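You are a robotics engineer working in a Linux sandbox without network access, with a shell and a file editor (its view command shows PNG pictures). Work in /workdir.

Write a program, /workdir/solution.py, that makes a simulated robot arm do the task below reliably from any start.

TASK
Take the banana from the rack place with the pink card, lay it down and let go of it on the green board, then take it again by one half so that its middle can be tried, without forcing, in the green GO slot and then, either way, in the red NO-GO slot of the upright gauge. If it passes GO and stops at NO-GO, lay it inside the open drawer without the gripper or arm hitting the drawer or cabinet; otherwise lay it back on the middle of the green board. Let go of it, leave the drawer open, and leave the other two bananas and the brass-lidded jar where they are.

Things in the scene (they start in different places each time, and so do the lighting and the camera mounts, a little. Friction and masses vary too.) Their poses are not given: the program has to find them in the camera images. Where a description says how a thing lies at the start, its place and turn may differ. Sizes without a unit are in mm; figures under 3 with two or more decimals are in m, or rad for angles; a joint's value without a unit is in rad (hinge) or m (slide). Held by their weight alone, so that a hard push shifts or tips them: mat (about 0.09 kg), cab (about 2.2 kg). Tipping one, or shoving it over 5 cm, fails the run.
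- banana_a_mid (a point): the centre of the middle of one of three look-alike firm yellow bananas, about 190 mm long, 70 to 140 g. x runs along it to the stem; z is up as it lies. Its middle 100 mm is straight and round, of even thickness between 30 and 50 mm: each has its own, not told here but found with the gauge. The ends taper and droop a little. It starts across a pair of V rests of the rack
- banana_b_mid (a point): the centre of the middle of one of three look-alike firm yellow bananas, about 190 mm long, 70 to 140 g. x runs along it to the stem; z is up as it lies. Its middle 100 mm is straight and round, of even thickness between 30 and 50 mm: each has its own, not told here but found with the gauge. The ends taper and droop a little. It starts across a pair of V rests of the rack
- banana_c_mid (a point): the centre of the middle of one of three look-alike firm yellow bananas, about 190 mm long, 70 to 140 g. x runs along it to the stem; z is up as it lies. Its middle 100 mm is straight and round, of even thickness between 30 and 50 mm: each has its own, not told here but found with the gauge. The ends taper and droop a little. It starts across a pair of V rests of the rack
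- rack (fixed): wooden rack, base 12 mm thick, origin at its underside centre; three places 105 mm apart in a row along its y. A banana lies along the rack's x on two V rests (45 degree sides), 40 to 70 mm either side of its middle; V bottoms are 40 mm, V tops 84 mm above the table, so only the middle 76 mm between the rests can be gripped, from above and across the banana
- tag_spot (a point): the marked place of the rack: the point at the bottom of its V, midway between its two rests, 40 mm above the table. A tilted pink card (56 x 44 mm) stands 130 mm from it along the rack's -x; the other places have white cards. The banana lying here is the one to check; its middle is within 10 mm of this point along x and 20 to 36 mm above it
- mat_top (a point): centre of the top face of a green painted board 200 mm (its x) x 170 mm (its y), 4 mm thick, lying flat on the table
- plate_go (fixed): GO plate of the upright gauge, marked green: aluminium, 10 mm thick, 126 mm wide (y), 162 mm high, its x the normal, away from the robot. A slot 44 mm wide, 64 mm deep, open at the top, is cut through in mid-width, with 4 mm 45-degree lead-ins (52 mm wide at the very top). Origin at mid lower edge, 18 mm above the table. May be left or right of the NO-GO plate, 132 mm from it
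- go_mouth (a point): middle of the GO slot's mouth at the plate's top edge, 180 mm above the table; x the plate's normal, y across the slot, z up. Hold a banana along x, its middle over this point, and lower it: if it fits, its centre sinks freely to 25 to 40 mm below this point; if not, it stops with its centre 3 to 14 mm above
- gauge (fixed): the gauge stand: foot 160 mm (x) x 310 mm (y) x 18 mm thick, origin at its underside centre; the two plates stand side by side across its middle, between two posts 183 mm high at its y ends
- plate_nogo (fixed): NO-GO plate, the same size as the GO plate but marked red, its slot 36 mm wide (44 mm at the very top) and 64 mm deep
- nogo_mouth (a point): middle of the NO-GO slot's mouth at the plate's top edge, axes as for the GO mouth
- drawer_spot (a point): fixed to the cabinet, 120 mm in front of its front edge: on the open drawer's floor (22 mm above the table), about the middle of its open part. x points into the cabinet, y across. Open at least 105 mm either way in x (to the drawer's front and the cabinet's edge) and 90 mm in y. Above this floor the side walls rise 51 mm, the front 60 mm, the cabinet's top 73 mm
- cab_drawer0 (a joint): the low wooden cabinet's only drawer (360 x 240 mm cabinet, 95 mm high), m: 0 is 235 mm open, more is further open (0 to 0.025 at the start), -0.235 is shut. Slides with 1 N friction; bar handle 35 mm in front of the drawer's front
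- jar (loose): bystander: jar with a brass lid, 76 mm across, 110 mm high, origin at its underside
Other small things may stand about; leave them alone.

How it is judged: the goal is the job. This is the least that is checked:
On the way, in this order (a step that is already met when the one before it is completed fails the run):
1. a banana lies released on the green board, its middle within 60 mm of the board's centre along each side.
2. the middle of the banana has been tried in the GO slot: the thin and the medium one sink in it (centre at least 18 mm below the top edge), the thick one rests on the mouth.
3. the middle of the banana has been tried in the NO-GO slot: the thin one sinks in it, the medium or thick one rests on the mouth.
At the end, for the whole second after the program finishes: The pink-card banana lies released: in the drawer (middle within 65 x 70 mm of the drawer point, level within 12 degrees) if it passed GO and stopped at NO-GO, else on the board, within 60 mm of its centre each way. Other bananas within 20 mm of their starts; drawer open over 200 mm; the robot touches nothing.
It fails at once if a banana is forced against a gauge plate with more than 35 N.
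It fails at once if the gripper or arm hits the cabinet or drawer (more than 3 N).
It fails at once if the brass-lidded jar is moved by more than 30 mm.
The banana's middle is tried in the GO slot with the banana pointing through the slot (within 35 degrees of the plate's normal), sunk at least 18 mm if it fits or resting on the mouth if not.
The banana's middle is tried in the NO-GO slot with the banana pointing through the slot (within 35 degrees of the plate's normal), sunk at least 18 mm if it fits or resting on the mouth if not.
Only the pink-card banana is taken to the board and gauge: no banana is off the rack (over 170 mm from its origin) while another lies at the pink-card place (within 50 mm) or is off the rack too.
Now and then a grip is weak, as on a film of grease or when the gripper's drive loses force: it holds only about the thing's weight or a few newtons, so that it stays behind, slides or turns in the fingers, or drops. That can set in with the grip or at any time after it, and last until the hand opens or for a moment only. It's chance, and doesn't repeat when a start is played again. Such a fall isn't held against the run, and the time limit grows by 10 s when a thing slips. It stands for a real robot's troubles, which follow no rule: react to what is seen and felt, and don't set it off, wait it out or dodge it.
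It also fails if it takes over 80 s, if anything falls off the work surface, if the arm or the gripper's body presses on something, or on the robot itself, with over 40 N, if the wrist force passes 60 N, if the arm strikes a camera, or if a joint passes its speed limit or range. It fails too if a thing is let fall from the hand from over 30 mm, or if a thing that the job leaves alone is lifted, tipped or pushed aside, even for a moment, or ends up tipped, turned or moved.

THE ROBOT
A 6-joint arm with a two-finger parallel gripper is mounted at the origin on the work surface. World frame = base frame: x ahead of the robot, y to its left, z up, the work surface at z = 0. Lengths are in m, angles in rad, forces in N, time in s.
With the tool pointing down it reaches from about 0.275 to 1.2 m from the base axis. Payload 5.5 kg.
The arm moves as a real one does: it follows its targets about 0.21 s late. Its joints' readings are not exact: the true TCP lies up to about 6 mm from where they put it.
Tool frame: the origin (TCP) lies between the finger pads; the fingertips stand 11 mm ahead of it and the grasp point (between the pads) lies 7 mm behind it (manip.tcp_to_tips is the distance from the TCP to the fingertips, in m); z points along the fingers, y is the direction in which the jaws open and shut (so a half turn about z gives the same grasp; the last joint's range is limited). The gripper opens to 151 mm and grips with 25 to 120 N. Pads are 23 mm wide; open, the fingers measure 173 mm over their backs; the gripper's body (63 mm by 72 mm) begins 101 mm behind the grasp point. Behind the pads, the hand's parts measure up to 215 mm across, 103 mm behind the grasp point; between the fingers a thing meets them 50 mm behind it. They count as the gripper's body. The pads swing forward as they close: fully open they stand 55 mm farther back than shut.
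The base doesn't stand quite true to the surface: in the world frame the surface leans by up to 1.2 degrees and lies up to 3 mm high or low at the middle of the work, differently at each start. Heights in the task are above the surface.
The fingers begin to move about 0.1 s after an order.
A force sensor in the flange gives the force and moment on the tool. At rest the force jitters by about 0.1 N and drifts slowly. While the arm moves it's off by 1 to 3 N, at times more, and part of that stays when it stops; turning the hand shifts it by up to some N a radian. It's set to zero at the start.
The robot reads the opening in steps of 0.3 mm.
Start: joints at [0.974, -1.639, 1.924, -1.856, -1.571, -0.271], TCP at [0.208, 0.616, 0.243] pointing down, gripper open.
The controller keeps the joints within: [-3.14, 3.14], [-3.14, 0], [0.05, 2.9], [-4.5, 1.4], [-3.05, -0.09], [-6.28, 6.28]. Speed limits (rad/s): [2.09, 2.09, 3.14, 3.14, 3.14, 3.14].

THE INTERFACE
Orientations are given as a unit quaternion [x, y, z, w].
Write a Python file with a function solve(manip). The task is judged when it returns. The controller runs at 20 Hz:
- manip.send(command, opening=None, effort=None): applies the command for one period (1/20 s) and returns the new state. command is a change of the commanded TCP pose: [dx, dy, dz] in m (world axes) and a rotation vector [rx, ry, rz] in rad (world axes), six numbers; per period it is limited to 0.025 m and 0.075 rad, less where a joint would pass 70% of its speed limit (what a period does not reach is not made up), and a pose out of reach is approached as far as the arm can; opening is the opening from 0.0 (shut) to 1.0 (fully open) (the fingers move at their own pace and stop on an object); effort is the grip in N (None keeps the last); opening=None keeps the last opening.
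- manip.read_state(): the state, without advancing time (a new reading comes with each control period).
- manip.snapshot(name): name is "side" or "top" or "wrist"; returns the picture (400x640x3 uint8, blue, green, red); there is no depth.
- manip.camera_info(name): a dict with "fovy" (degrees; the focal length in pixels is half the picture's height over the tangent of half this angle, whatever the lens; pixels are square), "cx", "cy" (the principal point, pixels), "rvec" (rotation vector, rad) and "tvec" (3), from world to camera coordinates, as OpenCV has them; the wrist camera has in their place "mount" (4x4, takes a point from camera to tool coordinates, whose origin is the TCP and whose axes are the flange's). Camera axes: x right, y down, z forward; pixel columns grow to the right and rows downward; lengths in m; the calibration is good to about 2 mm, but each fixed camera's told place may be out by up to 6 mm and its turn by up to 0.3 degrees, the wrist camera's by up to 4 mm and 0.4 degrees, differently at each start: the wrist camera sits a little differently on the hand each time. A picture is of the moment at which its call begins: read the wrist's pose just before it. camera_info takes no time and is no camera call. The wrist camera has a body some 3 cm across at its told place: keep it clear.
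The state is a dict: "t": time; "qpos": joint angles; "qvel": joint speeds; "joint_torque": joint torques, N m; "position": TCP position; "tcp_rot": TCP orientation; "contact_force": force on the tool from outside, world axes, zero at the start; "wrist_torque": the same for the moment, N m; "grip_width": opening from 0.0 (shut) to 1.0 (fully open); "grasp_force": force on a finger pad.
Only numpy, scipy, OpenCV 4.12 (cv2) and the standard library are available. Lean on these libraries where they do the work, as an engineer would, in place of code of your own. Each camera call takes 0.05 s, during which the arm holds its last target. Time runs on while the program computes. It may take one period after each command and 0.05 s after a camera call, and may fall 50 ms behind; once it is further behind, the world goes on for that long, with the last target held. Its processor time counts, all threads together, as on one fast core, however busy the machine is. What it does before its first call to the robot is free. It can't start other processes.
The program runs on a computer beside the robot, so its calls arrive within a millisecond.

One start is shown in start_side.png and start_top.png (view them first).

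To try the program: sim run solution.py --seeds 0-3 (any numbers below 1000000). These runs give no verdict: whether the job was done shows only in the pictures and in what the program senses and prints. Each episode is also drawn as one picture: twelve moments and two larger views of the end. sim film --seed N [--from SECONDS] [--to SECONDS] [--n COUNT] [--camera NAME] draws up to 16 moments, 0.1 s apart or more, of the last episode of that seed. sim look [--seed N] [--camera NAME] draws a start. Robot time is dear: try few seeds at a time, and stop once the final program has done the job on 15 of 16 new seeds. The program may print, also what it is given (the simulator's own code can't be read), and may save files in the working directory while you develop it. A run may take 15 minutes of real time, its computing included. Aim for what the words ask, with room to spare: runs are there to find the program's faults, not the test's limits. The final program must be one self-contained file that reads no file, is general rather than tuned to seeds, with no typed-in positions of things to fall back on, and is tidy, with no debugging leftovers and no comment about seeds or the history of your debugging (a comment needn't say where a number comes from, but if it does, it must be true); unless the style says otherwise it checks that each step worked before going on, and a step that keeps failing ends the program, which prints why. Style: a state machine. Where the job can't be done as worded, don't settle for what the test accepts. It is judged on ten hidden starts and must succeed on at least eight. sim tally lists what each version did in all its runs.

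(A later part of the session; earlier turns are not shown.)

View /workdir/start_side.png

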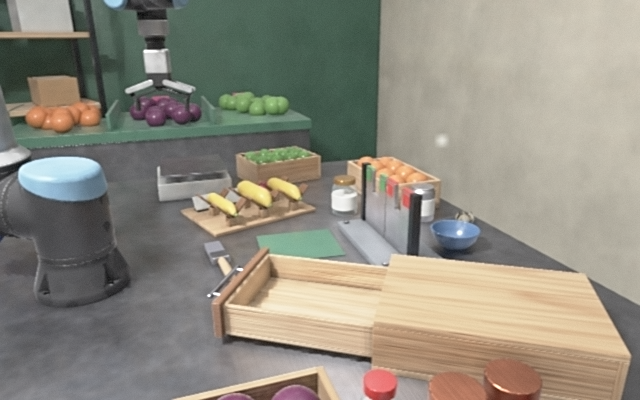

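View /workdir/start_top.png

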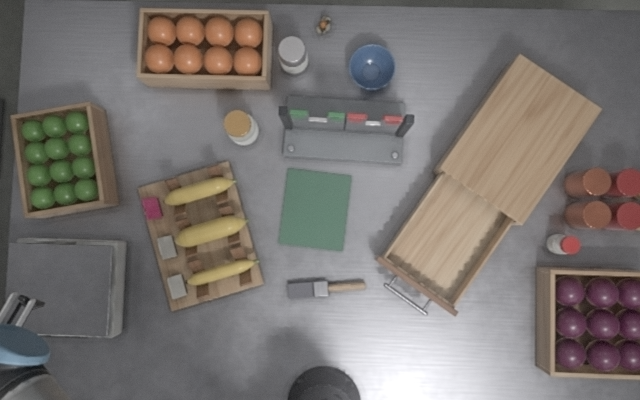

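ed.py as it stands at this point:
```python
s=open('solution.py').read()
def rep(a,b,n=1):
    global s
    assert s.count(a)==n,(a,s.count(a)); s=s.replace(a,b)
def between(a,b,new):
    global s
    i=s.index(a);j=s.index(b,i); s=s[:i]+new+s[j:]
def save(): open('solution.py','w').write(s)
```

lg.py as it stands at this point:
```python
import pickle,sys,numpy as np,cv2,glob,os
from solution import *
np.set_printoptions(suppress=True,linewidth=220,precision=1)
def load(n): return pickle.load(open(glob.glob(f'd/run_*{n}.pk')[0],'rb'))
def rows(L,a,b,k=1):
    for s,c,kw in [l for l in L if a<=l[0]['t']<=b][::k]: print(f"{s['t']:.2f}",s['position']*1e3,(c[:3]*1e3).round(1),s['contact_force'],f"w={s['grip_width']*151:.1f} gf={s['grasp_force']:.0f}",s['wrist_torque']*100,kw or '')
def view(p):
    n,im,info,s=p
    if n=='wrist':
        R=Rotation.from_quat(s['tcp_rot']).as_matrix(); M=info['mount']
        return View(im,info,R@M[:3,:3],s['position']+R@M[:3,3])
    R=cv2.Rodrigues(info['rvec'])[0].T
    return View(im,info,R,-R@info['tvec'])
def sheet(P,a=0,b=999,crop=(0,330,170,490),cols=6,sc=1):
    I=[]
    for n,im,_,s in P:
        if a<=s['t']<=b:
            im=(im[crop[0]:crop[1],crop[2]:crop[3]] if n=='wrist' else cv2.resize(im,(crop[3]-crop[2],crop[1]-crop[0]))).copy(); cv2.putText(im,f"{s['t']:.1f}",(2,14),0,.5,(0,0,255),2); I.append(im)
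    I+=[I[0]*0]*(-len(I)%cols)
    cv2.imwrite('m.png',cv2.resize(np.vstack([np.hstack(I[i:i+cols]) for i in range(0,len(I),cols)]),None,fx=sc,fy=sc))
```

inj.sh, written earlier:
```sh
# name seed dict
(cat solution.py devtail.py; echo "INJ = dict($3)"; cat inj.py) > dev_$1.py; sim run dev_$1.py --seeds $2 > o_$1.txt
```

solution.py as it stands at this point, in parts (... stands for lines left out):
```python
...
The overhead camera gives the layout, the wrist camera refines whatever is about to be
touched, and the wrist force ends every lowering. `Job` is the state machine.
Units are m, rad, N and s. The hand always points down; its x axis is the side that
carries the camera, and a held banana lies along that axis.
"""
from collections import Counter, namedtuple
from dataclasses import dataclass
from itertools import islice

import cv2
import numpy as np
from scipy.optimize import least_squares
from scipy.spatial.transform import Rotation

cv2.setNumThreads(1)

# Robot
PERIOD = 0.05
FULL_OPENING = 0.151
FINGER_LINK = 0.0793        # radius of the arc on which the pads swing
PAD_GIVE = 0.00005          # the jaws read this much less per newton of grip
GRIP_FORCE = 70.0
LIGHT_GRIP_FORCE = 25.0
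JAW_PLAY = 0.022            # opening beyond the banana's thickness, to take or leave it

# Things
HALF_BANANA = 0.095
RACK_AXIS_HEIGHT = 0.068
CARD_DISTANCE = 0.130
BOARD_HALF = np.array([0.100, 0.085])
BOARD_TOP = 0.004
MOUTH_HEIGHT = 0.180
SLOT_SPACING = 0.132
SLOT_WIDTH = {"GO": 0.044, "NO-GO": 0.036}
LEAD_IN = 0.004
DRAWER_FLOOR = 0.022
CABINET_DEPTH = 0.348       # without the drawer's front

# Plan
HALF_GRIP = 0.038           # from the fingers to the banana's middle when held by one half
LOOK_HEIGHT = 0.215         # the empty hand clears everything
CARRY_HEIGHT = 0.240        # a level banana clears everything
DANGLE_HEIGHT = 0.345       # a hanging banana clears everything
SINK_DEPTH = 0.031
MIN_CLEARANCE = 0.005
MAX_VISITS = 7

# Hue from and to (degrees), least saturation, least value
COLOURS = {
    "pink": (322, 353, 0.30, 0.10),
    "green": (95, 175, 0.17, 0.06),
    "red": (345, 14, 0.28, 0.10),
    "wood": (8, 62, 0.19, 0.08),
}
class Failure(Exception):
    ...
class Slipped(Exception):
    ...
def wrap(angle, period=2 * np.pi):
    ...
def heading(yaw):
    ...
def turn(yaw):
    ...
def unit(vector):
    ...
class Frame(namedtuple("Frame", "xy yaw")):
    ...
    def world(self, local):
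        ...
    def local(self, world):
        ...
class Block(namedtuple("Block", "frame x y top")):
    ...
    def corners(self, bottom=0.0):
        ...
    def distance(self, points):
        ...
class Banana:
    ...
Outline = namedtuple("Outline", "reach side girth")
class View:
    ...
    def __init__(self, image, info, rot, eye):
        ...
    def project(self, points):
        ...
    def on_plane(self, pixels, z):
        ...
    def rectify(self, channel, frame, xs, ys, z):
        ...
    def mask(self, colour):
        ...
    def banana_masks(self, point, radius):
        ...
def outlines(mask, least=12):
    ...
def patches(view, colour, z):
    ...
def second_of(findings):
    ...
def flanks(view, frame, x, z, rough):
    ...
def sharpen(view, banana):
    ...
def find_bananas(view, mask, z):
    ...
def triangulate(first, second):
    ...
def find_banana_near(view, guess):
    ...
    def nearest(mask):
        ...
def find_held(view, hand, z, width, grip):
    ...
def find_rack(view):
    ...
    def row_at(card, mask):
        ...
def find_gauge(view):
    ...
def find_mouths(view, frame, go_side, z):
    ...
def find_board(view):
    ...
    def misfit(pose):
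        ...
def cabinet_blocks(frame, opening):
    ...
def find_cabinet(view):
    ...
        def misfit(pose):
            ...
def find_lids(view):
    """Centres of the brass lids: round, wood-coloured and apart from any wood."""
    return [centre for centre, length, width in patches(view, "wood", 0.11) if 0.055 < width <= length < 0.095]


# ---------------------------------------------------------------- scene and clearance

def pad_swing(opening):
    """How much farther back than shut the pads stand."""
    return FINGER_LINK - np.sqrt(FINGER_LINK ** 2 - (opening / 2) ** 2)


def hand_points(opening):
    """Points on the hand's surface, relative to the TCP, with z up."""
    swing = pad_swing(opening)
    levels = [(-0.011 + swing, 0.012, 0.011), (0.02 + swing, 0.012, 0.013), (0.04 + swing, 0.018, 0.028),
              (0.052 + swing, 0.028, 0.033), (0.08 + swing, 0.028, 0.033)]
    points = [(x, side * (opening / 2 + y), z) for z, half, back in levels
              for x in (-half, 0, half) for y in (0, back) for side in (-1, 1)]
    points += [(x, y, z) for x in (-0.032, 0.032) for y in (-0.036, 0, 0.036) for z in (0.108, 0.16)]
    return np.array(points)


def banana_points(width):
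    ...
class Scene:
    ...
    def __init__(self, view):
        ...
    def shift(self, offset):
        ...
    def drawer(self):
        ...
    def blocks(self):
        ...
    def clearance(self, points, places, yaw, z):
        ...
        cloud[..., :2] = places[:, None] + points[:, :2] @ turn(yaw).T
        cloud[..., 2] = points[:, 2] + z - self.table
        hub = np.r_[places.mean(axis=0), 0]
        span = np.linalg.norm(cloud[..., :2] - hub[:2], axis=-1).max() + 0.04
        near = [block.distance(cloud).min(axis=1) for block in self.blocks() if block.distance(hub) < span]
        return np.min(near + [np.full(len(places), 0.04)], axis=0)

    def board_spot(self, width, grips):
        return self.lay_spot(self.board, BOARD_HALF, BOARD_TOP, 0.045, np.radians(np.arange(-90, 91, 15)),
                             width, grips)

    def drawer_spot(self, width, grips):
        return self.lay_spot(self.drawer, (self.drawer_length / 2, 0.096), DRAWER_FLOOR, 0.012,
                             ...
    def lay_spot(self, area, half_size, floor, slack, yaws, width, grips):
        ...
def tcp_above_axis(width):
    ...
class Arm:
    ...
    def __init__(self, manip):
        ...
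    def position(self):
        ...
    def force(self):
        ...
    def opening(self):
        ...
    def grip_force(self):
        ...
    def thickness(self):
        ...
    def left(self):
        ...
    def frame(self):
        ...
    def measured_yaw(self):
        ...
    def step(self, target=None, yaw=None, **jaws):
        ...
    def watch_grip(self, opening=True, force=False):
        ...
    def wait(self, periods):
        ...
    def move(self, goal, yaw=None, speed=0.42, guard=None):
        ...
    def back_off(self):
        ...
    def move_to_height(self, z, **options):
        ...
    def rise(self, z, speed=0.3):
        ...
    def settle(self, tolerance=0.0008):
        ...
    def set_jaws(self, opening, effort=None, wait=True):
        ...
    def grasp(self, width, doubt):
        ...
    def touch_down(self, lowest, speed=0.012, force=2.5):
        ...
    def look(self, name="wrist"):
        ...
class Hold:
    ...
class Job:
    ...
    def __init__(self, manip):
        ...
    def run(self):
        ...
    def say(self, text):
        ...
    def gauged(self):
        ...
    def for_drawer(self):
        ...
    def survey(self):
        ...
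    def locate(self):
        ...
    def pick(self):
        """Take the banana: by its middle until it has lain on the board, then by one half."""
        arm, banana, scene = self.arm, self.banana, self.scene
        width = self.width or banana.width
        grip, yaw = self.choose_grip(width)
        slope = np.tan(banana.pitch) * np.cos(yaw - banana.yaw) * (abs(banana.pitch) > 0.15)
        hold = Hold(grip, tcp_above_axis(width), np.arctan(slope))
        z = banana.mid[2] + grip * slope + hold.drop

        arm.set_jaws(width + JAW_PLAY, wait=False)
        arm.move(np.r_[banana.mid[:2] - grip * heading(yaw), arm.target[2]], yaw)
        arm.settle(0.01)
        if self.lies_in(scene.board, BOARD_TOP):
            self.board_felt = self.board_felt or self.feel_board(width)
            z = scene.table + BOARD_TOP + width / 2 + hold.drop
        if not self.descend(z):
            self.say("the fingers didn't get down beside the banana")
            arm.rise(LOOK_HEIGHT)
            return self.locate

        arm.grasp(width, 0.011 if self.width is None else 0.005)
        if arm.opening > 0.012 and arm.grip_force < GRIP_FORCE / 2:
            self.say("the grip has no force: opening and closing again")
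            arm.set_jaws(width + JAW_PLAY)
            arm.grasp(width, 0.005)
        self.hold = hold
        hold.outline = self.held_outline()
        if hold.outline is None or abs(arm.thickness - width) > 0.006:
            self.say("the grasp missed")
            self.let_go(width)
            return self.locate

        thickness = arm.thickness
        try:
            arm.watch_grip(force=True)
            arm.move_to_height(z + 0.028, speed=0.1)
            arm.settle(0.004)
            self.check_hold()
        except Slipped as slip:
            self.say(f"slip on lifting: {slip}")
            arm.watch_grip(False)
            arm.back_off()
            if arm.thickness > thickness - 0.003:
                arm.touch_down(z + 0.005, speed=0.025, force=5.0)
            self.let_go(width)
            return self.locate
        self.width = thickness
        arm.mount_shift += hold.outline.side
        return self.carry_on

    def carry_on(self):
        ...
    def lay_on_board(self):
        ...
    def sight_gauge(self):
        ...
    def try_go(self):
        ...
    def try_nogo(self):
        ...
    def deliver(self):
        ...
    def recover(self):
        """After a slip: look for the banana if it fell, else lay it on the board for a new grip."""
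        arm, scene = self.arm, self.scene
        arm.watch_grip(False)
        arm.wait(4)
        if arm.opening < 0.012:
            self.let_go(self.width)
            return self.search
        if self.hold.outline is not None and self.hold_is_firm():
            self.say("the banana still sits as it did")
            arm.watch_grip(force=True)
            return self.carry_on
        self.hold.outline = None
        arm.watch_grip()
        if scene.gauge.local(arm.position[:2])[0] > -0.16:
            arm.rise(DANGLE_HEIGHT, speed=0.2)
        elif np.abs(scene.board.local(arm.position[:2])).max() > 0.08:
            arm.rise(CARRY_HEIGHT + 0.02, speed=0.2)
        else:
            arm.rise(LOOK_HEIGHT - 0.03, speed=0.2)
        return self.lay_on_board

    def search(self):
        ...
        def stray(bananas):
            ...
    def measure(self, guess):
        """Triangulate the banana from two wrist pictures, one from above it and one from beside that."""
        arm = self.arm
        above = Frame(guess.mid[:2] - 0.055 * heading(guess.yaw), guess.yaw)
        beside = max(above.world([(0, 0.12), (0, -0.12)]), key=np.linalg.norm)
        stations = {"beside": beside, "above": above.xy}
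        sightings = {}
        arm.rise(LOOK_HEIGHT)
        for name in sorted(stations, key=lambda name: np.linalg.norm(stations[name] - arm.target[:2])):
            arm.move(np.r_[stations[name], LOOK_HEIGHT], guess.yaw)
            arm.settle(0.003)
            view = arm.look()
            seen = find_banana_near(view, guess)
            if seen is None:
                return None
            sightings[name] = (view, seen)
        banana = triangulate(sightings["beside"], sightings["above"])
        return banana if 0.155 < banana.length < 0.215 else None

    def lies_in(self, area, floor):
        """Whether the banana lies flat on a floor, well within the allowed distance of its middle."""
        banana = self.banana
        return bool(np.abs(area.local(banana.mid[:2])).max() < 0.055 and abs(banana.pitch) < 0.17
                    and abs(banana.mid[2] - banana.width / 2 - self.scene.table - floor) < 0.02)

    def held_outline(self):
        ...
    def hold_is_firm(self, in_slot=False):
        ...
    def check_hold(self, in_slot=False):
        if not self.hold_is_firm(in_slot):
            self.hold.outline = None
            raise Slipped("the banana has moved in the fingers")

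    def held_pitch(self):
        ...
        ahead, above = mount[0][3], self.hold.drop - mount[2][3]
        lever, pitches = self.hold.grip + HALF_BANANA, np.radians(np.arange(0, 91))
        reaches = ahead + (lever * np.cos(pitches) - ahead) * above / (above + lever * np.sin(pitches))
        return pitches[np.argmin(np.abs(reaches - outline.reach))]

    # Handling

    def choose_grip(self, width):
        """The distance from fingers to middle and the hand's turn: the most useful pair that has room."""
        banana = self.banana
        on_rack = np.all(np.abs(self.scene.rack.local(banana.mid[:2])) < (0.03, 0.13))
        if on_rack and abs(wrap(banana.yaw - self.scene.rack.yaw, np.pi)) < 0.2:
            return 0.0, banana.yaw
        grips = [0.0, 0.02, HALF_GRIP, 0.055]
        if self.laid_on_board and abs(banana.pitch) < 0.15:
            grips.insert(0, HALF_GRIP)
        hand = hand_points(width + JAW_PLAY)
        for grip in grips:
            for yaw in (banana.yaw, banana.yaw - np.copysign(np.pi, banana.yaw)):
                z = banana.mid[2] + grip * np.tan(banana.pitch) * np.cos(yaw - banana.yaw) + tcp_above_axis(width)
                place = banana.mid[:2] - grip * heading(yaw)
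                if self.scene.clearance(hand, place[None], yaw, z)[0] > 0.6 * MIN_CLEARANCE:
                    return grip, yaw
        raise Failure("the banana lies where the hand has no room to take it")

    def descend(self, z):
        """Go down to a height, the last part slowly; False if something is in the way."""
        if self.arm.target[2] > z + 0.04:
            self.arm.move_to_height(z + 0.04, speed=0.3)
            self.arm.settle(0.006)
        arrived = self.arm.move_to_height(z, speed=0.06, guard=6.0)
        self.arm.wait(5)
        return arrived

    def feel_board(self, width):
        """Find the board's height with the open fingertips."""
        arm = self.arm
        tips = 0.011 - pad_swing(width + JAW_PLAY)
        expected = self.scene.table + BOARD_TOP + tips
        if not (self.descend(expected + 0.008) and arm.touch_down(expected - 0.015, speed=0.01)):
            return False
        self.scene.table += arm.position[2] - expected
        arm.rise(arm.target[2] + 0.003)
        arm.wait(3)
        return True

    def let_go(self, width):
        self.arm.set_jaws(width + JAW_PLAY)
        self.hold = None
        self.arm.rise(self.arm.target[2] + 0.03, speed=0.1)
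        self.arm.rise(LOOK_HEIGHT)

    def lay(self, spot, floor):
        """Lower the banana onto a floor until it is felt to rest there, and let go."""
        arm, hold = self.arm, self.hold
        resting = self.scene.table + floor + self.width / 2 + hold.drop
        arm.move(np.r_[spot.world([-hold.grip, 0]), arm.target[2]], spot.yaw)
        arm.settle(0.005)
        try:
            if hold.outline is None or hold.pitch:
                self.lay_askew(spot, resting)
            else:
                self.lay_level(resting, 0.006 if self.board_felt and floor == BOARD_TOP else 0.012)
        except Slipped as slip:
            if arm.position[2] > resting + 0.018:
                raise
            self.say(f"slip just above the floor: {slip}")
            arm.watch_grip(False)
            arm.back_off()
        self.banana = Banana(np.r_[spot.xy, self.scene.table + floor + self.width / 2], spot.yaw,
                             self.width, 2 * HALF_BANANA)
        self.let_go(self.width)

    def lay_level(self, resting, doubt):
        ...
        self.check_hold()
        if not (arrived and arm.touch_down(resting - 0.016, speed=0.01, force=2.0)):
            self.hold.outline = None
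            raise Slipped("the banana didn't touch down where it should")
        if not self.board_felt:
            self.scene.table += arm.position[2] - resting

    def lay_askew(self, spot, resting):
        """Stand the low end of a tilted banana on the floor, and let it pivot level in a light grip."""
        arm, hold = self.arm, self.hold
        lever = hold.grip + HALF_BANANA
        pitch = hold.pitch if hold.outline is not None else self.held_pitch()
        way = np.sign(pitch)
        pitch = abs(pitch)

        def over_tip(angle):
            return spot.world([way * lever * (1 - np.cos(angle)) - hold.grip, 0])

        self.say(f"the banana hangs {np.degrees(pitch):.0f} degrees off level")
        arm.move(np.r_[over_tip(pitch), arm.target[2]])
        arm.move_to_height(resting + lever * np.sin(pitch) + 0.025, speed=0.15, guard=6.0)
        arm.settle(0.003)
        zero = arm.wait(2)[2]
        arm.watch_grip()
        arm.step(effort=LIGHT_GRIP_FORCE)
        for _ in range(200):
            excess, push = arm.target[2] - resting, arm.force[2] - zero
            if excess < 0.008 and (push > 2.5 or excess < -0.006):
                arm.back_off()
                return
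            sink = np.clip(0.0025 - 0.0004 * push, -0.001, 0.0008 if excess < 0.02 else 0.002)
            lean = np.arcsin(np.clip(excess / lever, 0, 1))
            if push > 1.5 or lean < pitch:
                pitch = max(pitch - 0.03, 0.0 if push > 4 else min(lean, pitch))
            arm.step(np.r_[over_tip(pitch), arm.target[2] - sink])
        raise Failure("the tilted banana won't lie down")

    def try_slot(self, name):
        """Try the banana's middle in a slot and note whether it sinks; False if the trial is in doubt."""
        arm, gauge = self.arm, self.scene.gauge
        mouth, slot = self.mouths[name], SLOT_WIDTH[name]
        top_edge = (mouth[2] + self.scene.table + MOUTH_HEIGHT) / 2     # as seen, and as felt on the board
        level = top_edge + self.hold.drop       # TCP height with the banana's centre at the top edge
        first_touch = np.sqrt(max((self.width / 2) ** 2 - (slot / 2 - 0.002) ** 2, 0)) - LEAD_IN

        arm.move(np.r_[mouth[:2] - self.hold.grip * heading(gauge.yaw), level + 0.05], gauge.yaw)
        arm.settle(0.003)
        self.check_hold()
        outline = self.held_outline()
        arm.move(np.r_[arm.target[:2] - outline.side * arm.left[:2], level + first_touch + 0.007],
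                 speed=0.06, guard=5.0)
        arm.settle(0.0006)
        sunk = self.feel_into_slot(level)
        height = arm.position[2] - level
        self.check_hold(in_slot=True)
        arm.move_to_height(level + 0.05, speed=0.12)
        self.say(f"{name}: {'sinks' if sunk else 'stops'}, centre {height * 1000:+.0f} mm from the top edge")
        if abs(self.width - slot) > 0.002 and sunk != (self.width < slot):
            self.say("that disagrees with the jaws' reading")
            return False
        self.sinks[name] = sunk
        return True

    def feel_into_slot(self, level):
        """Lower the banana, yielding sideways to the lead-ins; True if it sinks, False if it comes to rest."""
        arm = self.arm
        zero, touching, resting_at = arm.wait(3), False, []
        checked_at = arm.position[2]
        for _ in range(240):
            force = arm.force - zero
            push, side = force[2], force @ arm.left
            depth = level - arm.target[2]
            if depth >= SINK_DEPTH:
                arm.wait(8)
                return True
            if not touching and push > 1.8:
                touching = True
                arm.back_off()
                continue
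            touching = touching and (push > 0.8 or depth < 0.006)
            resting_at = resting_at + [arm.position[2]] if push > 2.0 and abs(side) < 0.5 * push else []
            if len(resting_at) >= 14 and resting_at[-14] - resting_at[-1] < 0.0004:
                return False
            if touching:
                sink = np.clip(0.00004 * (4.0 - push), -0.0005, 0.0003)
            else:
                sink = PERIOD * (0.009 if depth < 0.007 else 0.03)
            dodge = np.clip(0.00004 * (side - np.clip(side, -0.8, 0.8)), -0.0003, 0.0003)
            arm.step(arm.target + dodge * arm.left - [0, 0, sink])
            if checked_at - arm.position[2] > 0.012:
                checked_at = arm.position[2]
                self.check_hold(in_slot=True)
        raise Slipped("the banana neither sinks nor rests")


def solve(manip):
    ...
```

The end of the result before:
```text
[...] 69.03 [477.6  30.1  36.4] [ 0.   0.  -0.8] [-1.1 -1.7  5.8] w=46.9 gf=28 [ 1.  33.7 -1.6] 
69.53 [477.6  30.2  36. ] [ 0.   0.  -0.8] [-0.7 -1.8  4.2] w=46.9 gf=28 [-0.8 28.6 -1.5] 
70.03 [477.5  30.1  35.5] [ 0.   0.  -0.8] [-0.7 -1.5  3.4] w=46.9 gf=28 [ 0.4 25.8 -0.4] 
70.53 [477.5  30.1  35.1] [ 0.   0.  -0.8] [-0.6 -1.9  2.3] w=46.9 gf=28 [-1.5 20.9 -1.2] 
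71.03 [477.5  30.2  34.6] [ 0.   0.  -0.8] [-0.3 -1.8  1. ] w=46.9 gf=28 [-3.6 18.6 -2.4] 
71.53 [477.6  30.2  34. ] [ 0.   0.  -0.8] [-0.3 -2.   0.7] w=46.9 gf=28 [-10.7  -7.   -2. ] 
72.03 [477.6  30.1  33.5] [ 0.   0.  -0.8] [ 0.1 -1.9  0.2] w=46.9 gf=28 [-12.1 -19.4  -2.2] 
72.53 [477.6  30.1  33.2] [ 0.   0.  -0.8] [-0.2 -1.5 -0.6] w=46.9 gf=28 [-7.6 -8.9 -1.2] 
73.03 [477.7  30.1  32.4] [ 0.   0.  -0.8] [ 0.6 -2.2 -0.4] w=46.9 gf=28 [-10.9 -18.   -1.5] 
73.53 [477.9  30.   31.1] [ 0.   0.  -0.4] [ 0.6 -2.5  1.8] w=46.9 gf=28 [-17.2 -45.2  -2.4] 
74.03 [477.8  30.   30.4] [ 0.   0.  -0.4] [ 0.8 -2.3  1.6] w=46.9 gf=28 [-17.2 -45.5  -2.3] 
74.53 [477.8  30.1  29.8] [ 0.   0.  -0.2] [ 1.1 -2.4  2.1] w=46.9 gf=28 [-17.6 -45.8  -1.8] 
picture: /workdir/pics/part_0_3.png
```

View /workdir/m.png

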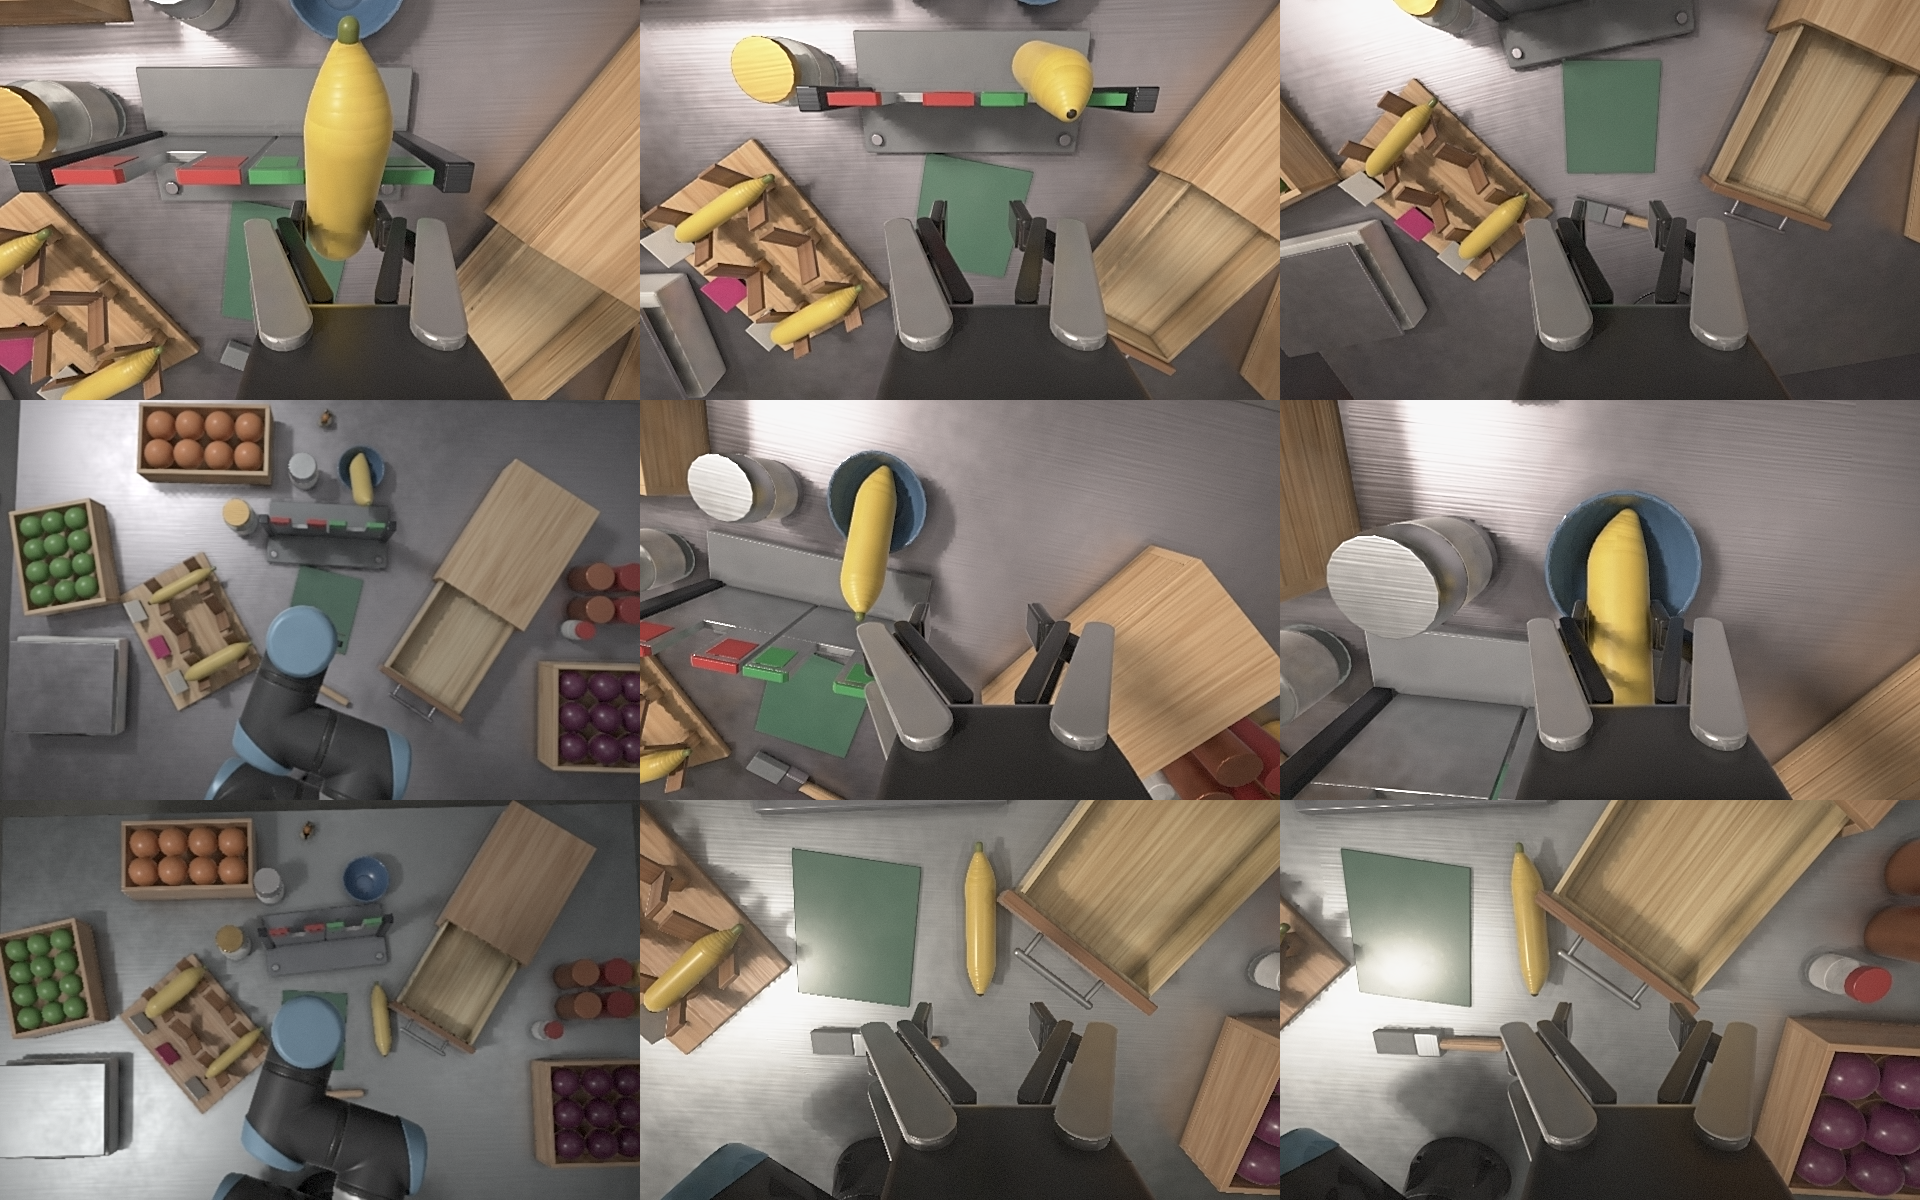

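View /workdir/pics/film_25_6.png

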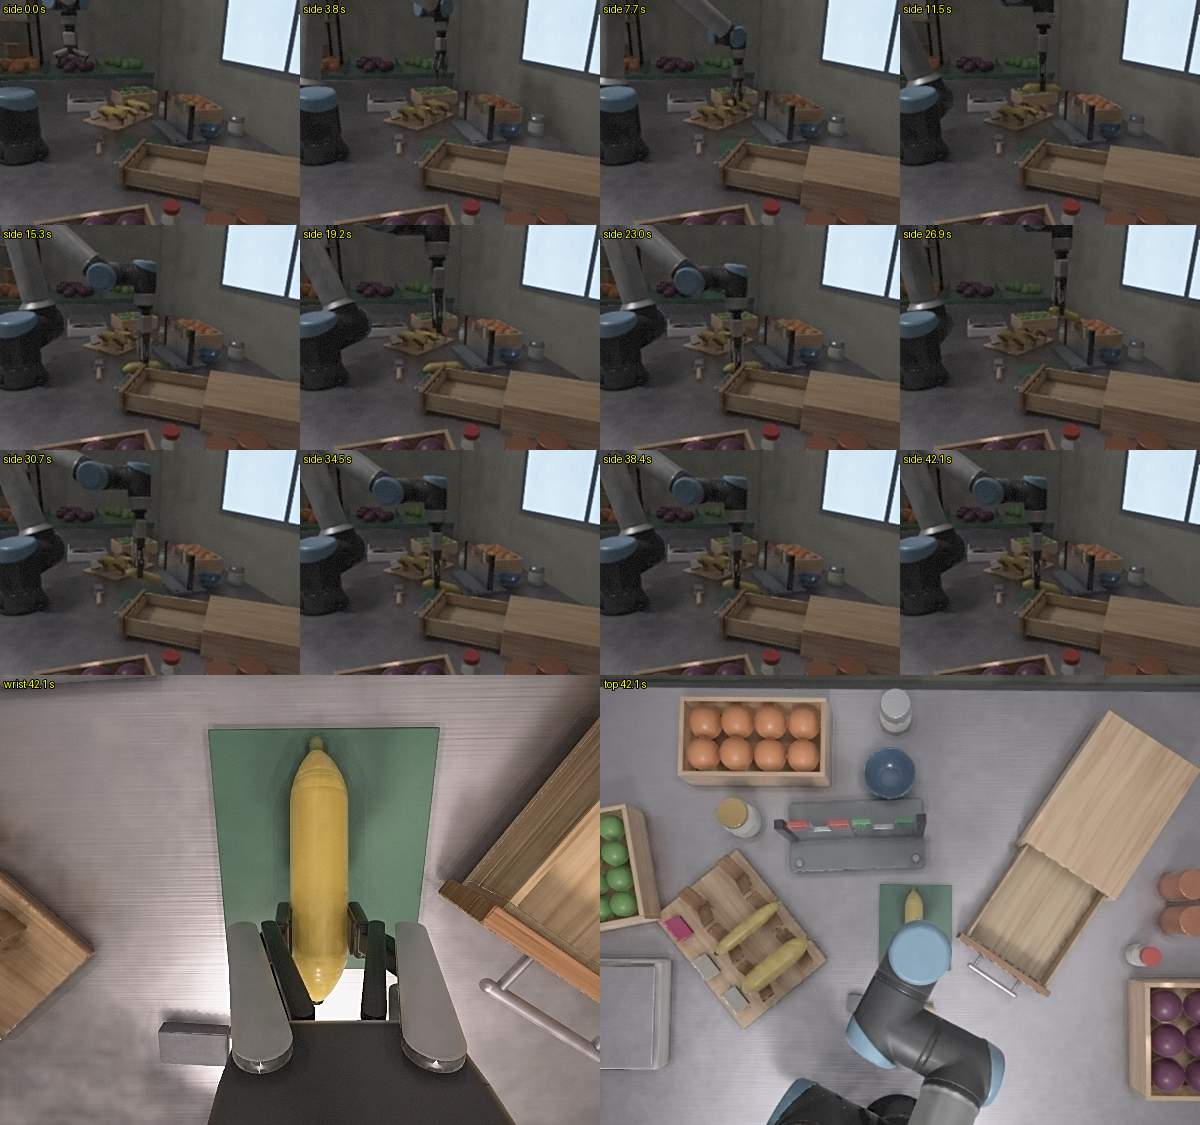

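```bash
cd /workdir; python3 - <<'E'
from ed import *
between("    def lay_askew","    def try_slot",'''    def lay_askew(self, spot, resting):
        """Stand the low end of a tilted banana on the floor, and swing it level about that end."""
        arm, hold = self.arm, self.hold
        pitch = hold.pitch if hold.outline is not None else self.held_pitch()
        way, pitch = np.copysign(1.0, pitch), abs(pitch)
        lever = HALF_BANANA + way * hold.grip
        self.say(f"the banana hangs about {np.degrees(pitch):.0f} degrees off level")
        arm.move(np.r_[spot.world([way * lever * (1 - np.cos(pitch)) - hold.grip, 0]), arm.target[2]])
        arm.move_to_height(resting + lever * np.sin(pitch) + 0.018, speed=0.25, guard=6.0)
        arm.settle(0.004)
        zero = arm.wait(2)[2]
        if not arm.touch_down(resting + 0.018, speed=0.03 if pitch < 0.8 else 0.015):
            arm.touch_down(resting - 0.004)
            return

        pitch = min(pitch + 0.25, np.arcsin(min((arm.position[2] - resting + 0.012) / lever, 0.985)))
        opening = arm.thickness - PAD_GIVE * PIVOT_FORCE
        for _ in range(160):
            if arm.position[2] < resting + 0.012:
                arm.back_off()
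                return
            push = arm.force[2] - zero
            swing = 0.002 * np.clip((18.0 - push) / 10.0, 0, 1)
            pitch = max(pitch - swing / lever, 0.0)
            opening += np.clip(0.00001 * (arm.grip_force - PIVOT_FORCE), -0.0001, 0.0001)
            shift = np.r_[-way * swing * np.sin(pitch) * heading(arm.yaw),
                          0.00003 * (push - 5.0) - swing * np.cos(pitch)]
            arm.step(arm.target + shift, opening=max(opening, 0.0) / FULL_OPENING)
        raise Failure("the tilted banana won't lie down")

''')
rep("LIGHT_GRIP_FORCE = 25.0\n","LIGHT_GRIP_FORCE = 25.0\nPIVOT_FORCE = 12.0          # still carries the banana, but lets it turn between the pads\n")
rep('''        if scene.gauge.local(arm.position[:2])[0] > -0.16:
            arm.rise(DANGLE_HEIGHT, speed=0.2)
''','''        if np.all(np.abs(scene.gauge.local(arm.position[:2])) < (0.16, 0.25)):
            retreat = 0.45 * (DANGLE_HEIGHT - arm.target[2]) * heading(scene.gauge.yaw)
            arm.move(np.r_[arm.target[:2] - retreat, DANGLE_HEIGHT], speed=0.25)
''')
rep('''        checked_at = arm.position[2]
        for _ in range(240):''','''        checked_at, sunk_under_load = arm.position[2], 0.0
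        for _ in range(200):''')
rep('''            arm.step(arm.target + dodge * arm.left - [0, 0, sink])
''','''            arm.step(arm.target + dodge * arm.left - [0, 0, sink])
            sunk_under_load += sink * (push > max(0.8, 0.8 * abs(side)))
            if sunk_under_load > 0.006:
                break
''')
rep('''        raise Slipped("the banana neither sinks nor rests")''','''        self.hold.outline = None
        raise Slipped("the banana neither sinks freely nor comes to rest")''')
rep('''        beside = max(above.world([(0, 0.12), (0, -0.12)]), key=np.linalg.norm)
''','''        sides = [above.world([0, y]) for y in (0.12, -0.12)
                 if np.linalg.norm(above.world([0, y])) > NEAREST_REACH]
        beside = max(sides, key=lambda xy: 100 * self.scene.openness(guess, xy - above.xy) + np.linalg.norm(xy))
''')
rep('''        sides = [above.world([0, y]) for y in (0.12, -0.12)
                 if np.linalg.norm(above.world([0, y])) > NEAREST_REACH]
''','''        sides = sorted(above.world([(0, 0.12), (0, -0.12)]), key=np.linalg.norm)
        sides = sides[1:] if np.linalg.norm(sides[0]) < NEAREST_REACH else sides
''')
rep("FULL_OPENING = 0.151\n","NEAREST_REACH = 0.36        # keeps the hand and its camera well away from the arm's base\nFULL_OPENING = 0.151\n")
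rep('''    def board_spot(''','''    def openness(self, banana, sideways):
        """Room, up to 5 mm, along the wrist camera's lines of sight to a banana from that far beside it."""
        slant = np.r_[sideways, 0.4]
        points = (banana_points(banana.width) * [1, 1, 0]) @ Rotation.from_euler("z", banana.yaw).as_matrix().T
        points = np.vstack([points + share * slant for share in np.linspace(0.03, 0.4, 12)])
        return min(self.clearance(points, banana.mid[None, :2], 0.0, banana.mid[2])[0], 0.005)

    def board_spot(''')
between("    def choose_grip","    def descend",'''    def choose_grip(self, width):
        """The distance from fingers to middle, the hand's turn and the jaws' play: the best that have room."""
        banana = self.banana
        on_rack = np.all(np.abs(self.scene.rack.local(banana.mid[:2])) < (0.03, 0.13))
        if on_rack and abs(wrap(banana.yaw - self.scene.rack.yaw, np.pi)) < 0.2:
            return 0.0, banana.yaw, JAW_PLAY
        grips = [0.0, 0.02, HALF_GRIP, 0.05, 0.062]
        if self.laid_on_board and abs(banana.pitch) < LEVEL:
            grips.insert(0, HALF_GRIP)
        yaws = (banana.yaw, banana.yaw - np.copysign(np.pi, banana.yaw))
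        for grip, yaw, play in product(grips, yaws, (JAW_PLAY, JAW_PLAY / 2)):
            z = banana.mid[2] + grip * np.tan(banana.pitch) * np.cos(yaw - banana.yaw) + tcp_above_axis(width)
            place = banana.mid[:2] - grip * heading(yaw)
            if self.scene.clearance(hand_points(width + play), place[None], yaw, z)[0] > MIN_CLEARANCE:
                return grip, yaw, play
        raise Failure("the banana lies where the hand has no room to take it")

''')
rep("import islice","import islice, product")
rep("grip, yaw = self.choose_grip(width)","grip, yaw, play = self.choose_grip(width)")
rep("(abs(banana.pitch) > 0.15)","(abs(banana.pitch) > LEVEL)")
rep("abs(banana.pitch) < 0.17","abs(banana.pitch) < LEVEL")
rep("SINK_DEPTH = 0.031\n","SINK_DEPTH = 0.031\nLEVEL = 0.17                # a banana tilted by less counts as lying flat\n")
rep("arm.set_jaws(width + JAW_PLAY, wait=False)","arm.set_jaws(width + play, wait=False)")
rep("            arm.set_jaws(width + JAW_PLAY)\n","            arm.set_jaws(width + play)\n")
rep("self.feel_board(width)","self.feel_board(width + play)")
rep("def feel_board(self, width):","def feel_board(self, opening):")
rep("pad_swing(width + JAW_PLAY)","pad_swing(opening)")
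rep("            self.let_go(width)\n","            self.let_go(width + play)\n",2)
rep("self.let_go(self.width)","self.let_go(self.width + JAW_PLAY)",2)
rep("def let_go(self, width):\n        self.arm.set_jaws(width + JAW_PLAY)","def let_go(self, opening):\n        self.arm.set_jaws(opening)")
save()
E
python3 -c "
from lg import *
L,P=load('916707'); rows(L,30.7,31.1)"
sh inj.sh A 6 "state='sight_gauge',after=.5,dur=.35,gap=-.0002" &
sh inj.sh B 12 "state='try_nogo',after=.6,dur=.7,gap=-.0001" &
sh inj.sh C 9 "state='lay_on_board',after=.9,dur=.4,gap=.004" &
wait; cat o_A.txt o_B.txt o_C.txt | grep -v held_out| cut -c1-170
```

```text
30.72 [469.1 -34.4 111.8] [0. 0. 0.] [ 2.1 -3.7 -1.4] w=36.3 gf=72 [-15.9  -2.   14.2] 
30.77 [469.1 -34.5 111.1] [0. 0. 0.] [ 2.3 -4.1 -0.9] w=36.3 gf=72 [-17.   -3.5  15.4] 
30.82 [469.2 -34.4 110.7] [0. 0. 0.] [ 2.2 -3.9 -0.6] w=36.3 gf=72 [-17.4  -2.3  14.5] {'effort': 25.0}
30.87 [469.2 -34.5 110.5] [ 0.  0. -2.] [ 2.  -3.6 -0.1] w=36.3 gf=72 [-16.6  -0.8  13.5] 
30.92 [469.2 -34.5 110.1] [ 0.  0. -2.] [ 2.2 -4.  -0. ] w=36.3 gf=72 [-17.2  -1.3  13.2] 
30.97 [469.3 -34.5 109.4] [ 0.  0. -2.] [ 1.9 -3.8  0. ] w=36.3 gf=72 [-16.5  -1.8  13.6] 
31.02 [469.3 -34.5 108.2] [ 0.  0. -2.] [ 1.9 -3.6 -0.1] w=36.3 gf=72 [-16.3  -0.1  13.2] 
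31.07 [469.3 -34.5 106.8] [ 0.  0. -2.] [ 1.8 -3.6 -0.1] w=36.3 gf=72 [-16.2  -0.7  12.4] 
seed 6: ran (64.68 s, 0.12 s of it while the program computed)
  peaks (forces smoothed over 0.04 s; joint_speed as a share of its limit): {'wrist_N': 16.86, 'joint_speed': 0.51}
  printed:
      0.0 s  survey
      0.2 s  locate
      3.5 s      measure [567.4 404.6 75.9] d=[10.4 3.6 7.9] w,l=[40.4 182.2] yaw,pitch=[-50.    1.8] table=[0.0]
      3.5 s  pick
      9.6 s  carry_on
     10.4 s  lay_on_board
     17.1 s  locate
     18.6 s      measure [494.3 -35.4 27.5] d=[1.4 -0.7 -4.2] w,l=[40.1 180.7] yaw,pitch=[-0.1  0.9] table=[7.8]
     18.6 s  pick
     24.6 s  the grip has no force: opening and closing again
     26.6 s  carry_on
     27.5 s  sight_gauge
       >>> inject 28.02
     28.2 s  slip: the grip has lost its force
     28.2 s  recover
     29.1 s  lay_on_board
     30.0 s  the banana hangs about 40 degrees off level
     36.4 s  locate
     37.8 s      measure [504.3 -35.3 27.2] d=[11.5 -0.6 -1.6] w,l=[40.1 181.6] yaw,pitch=[-0.4  0.7] table=[4.8]
     37.8 s  pick
     42.2 s  carry_on
     43.1 s  sight_gauge
     44.5 s  try_go
     49.3 s      feel_into_slot [666.9 32.7 148.9] table [4.8] mouths ['[704.9 34.8 183.7]', '[697.6 166.6 183.7]']
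     50.1 s  GO: sinks, centre -31 mm from the top edge
     50.1 s  try_nogo
     54.8 s      feel_into_slot [659.7 164.8 183.6] table [4.8] mouths ['[704.9 34.8 183.7]', '[697.6 166.6 183.7]']
     55.3 s  NO-GO: stops, centre +3 mm from the top edge
     55.3 s  deliver
     62.0 s  locate
     63.3 s      measure [519.3 -303.3 46.5] d=[3.0 -1.9 -0.4] w,l=[40.5 188.2] yaw,pitch=[-34.2   4.1] table=[4.8]
     63.3 s  done: the banana lies in the drawer
    d/run_226200279.pk
seed 6 drawn, picture: /workdir/pics/film_29_6.png
1 run
seed 12: ran (62.03 s, 0.17 s of it while the program computed)
  peaks (forces smoothed over 0.04 s; joint_speed as a share of its limit): {'wrist_N': 16.26, 'joint_speed': 0.5}
  printed:
      0.0 s  survey
      0.2 s  locate
      3.7 s      measure [488.1 262.4 69.9] d=[5.6 -0.9 1.9] w,l=[40.2 175.3] yaw,pitch=[-56.5  -0.8] table=[0.0]
      3.7 s  pick
     10.3 s  carry_on
     11.0 s  lay_on_board
     17.3 s  locate
     18.8 s      measure [489.7 -8.4 25.6] d=[-1.4 -0.9 -3.2] w,l=[41.0 186.4] yaw,pitch=[ 7.  -0.6] table=[4.8]
     18.8 s  pick
     25.2 s  carry_on
     26.1 s  sight_gauge
     27.4 s  try_go
     32.2 s      feel_into_slot [672.0 -115.9 149.4] table [2.5] mouths ['[709.9 -119.8 187.2]', '[722.0 11.6 187.2]']
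     33.0 s  GO: sinks, centre -31 mm from the top edge
     33.0 s  try_nogo
       >>> inject 33.59
     33.7 s  slip: the grip has lost its force
     33.7 s  recover
     34.5 s  slip: the jaws have closed further
     34.5 s  recover
     35.7 s  search
     38.0 s  locate
     41.3 s      measure [528.7 -39.1 26.4] d=[7.3 -8.9 -6.1] w,l=[40.9 186.3] yaw,pitch=[ 1.7 -1.1] table=[2.5]
     41.3 s  pick
     45.7 s  carry_on
     46.6 s  sight_gauge
     47.8 s  try_nogo
     52.6 s      feel_into_slot [684.3 16.4 185.4] table [2.5] mouths ['[709.8 -119.7 187.6]', '[721.8 11.7 187.6]']
     53.1 s  NO-GO: stops, centre +5 mm from the top edge
     53.1 s  deliver
     59.3 s  locate
     60.6 s      measure [462.8 -305.6 46.7] d=[-1.0 0.5 2.1] w,l=[40.1 187.8] yaw,pitch=[-34.1  -1.8] table=[2.5]
     60.6 s  done: the banana lies in the drawer
    d/run_226182259.pk
seed 12 drawn, picture: /workdir/pics/film_27_12.png
1 run
seed 9: ran (55.23 s, 0.12 s of it while the program computed)
  peaks (forces smoothed over 0.04 s; joint_speed as a share of its limit): {'wrist_N': 20.42, 'joint_speed': 0.57}
  printed:
      0.0 s  survey
      0.2 s  locate
      3.5 s      measure [489.1 297.1 68.0] d=[-1.6 -1.6 -0.0] w,l=[39.3 176.1] yaw,pitch=[-49.9   0.4] table=[0.0]
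      3.5 s  pick
      8.9 s  carry_on
      9.7 s  lay_on_board
       >>> inject 10.57
     10.7 s  slip: the grip has lost its force
     10.7 s  recover
     10.9 s  lay_on_board
     11.0 s  the banana hangs about 11 degrees off level
     11.3 s  slip: the jaws have closed further
     11.3 s  recover
     12.5 s  search
     12.6 s  locate
     14.3 s      measure [484.7 -153.0 23.2] d=[-2.4 -7.9 -7.0] w,l=[40.1 191.0] yaw,pitch=[4.9 0.8] table=[0.2]
     14.3 s  pick
     18.2 s  carry_on
     19.1 s  lay_on_board
     24.9 s  locate
     26.1 s      measure [463.1 27.5 21.7] d=[1.4 -1.2 -5.3] w,l=[40.6 196.5] yaw,pitch=[-4.3 -0.3] table=[3.4]
     26.1 s  pick
     32.3 s  carry_on
     33.2 s  sight_gauge
     34.5 s  try_go
     39.3 s      feel_into_slot [669.0 -78.5 146.6] table [2.4] mouths ['[706.8 -74.6 180.9]', '[694.7 56.8 180.9]']
     40.1 s  GO: sinks, centre -31 mm from the top edge
     40.1 s  try_nogo
     45.6 s      feel_into_slot [657.0 53.8 179.5] table [2.4] mouths ['[706.8 -74.6 180.9]', '[694.7 56.8 180.9]']
     46.2 s  NO-GO: stops, centre +2 mm from the top edge
     46.2 s  deliver
     52.6 s  locate
     53.8 s      measure [568.4 -343.3 43.6] d=[1.1 -2.6 -0.9] w,l=[39.9 199.8] yaw,pitch=[-52.8  -1.1] table=[2.4]
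     53.8 s  done: the banana lies in the drawer
    d/run_226191705.pk
seed 9 drawn, picture: /workdir/pics/film_28_9.png
1 run
```

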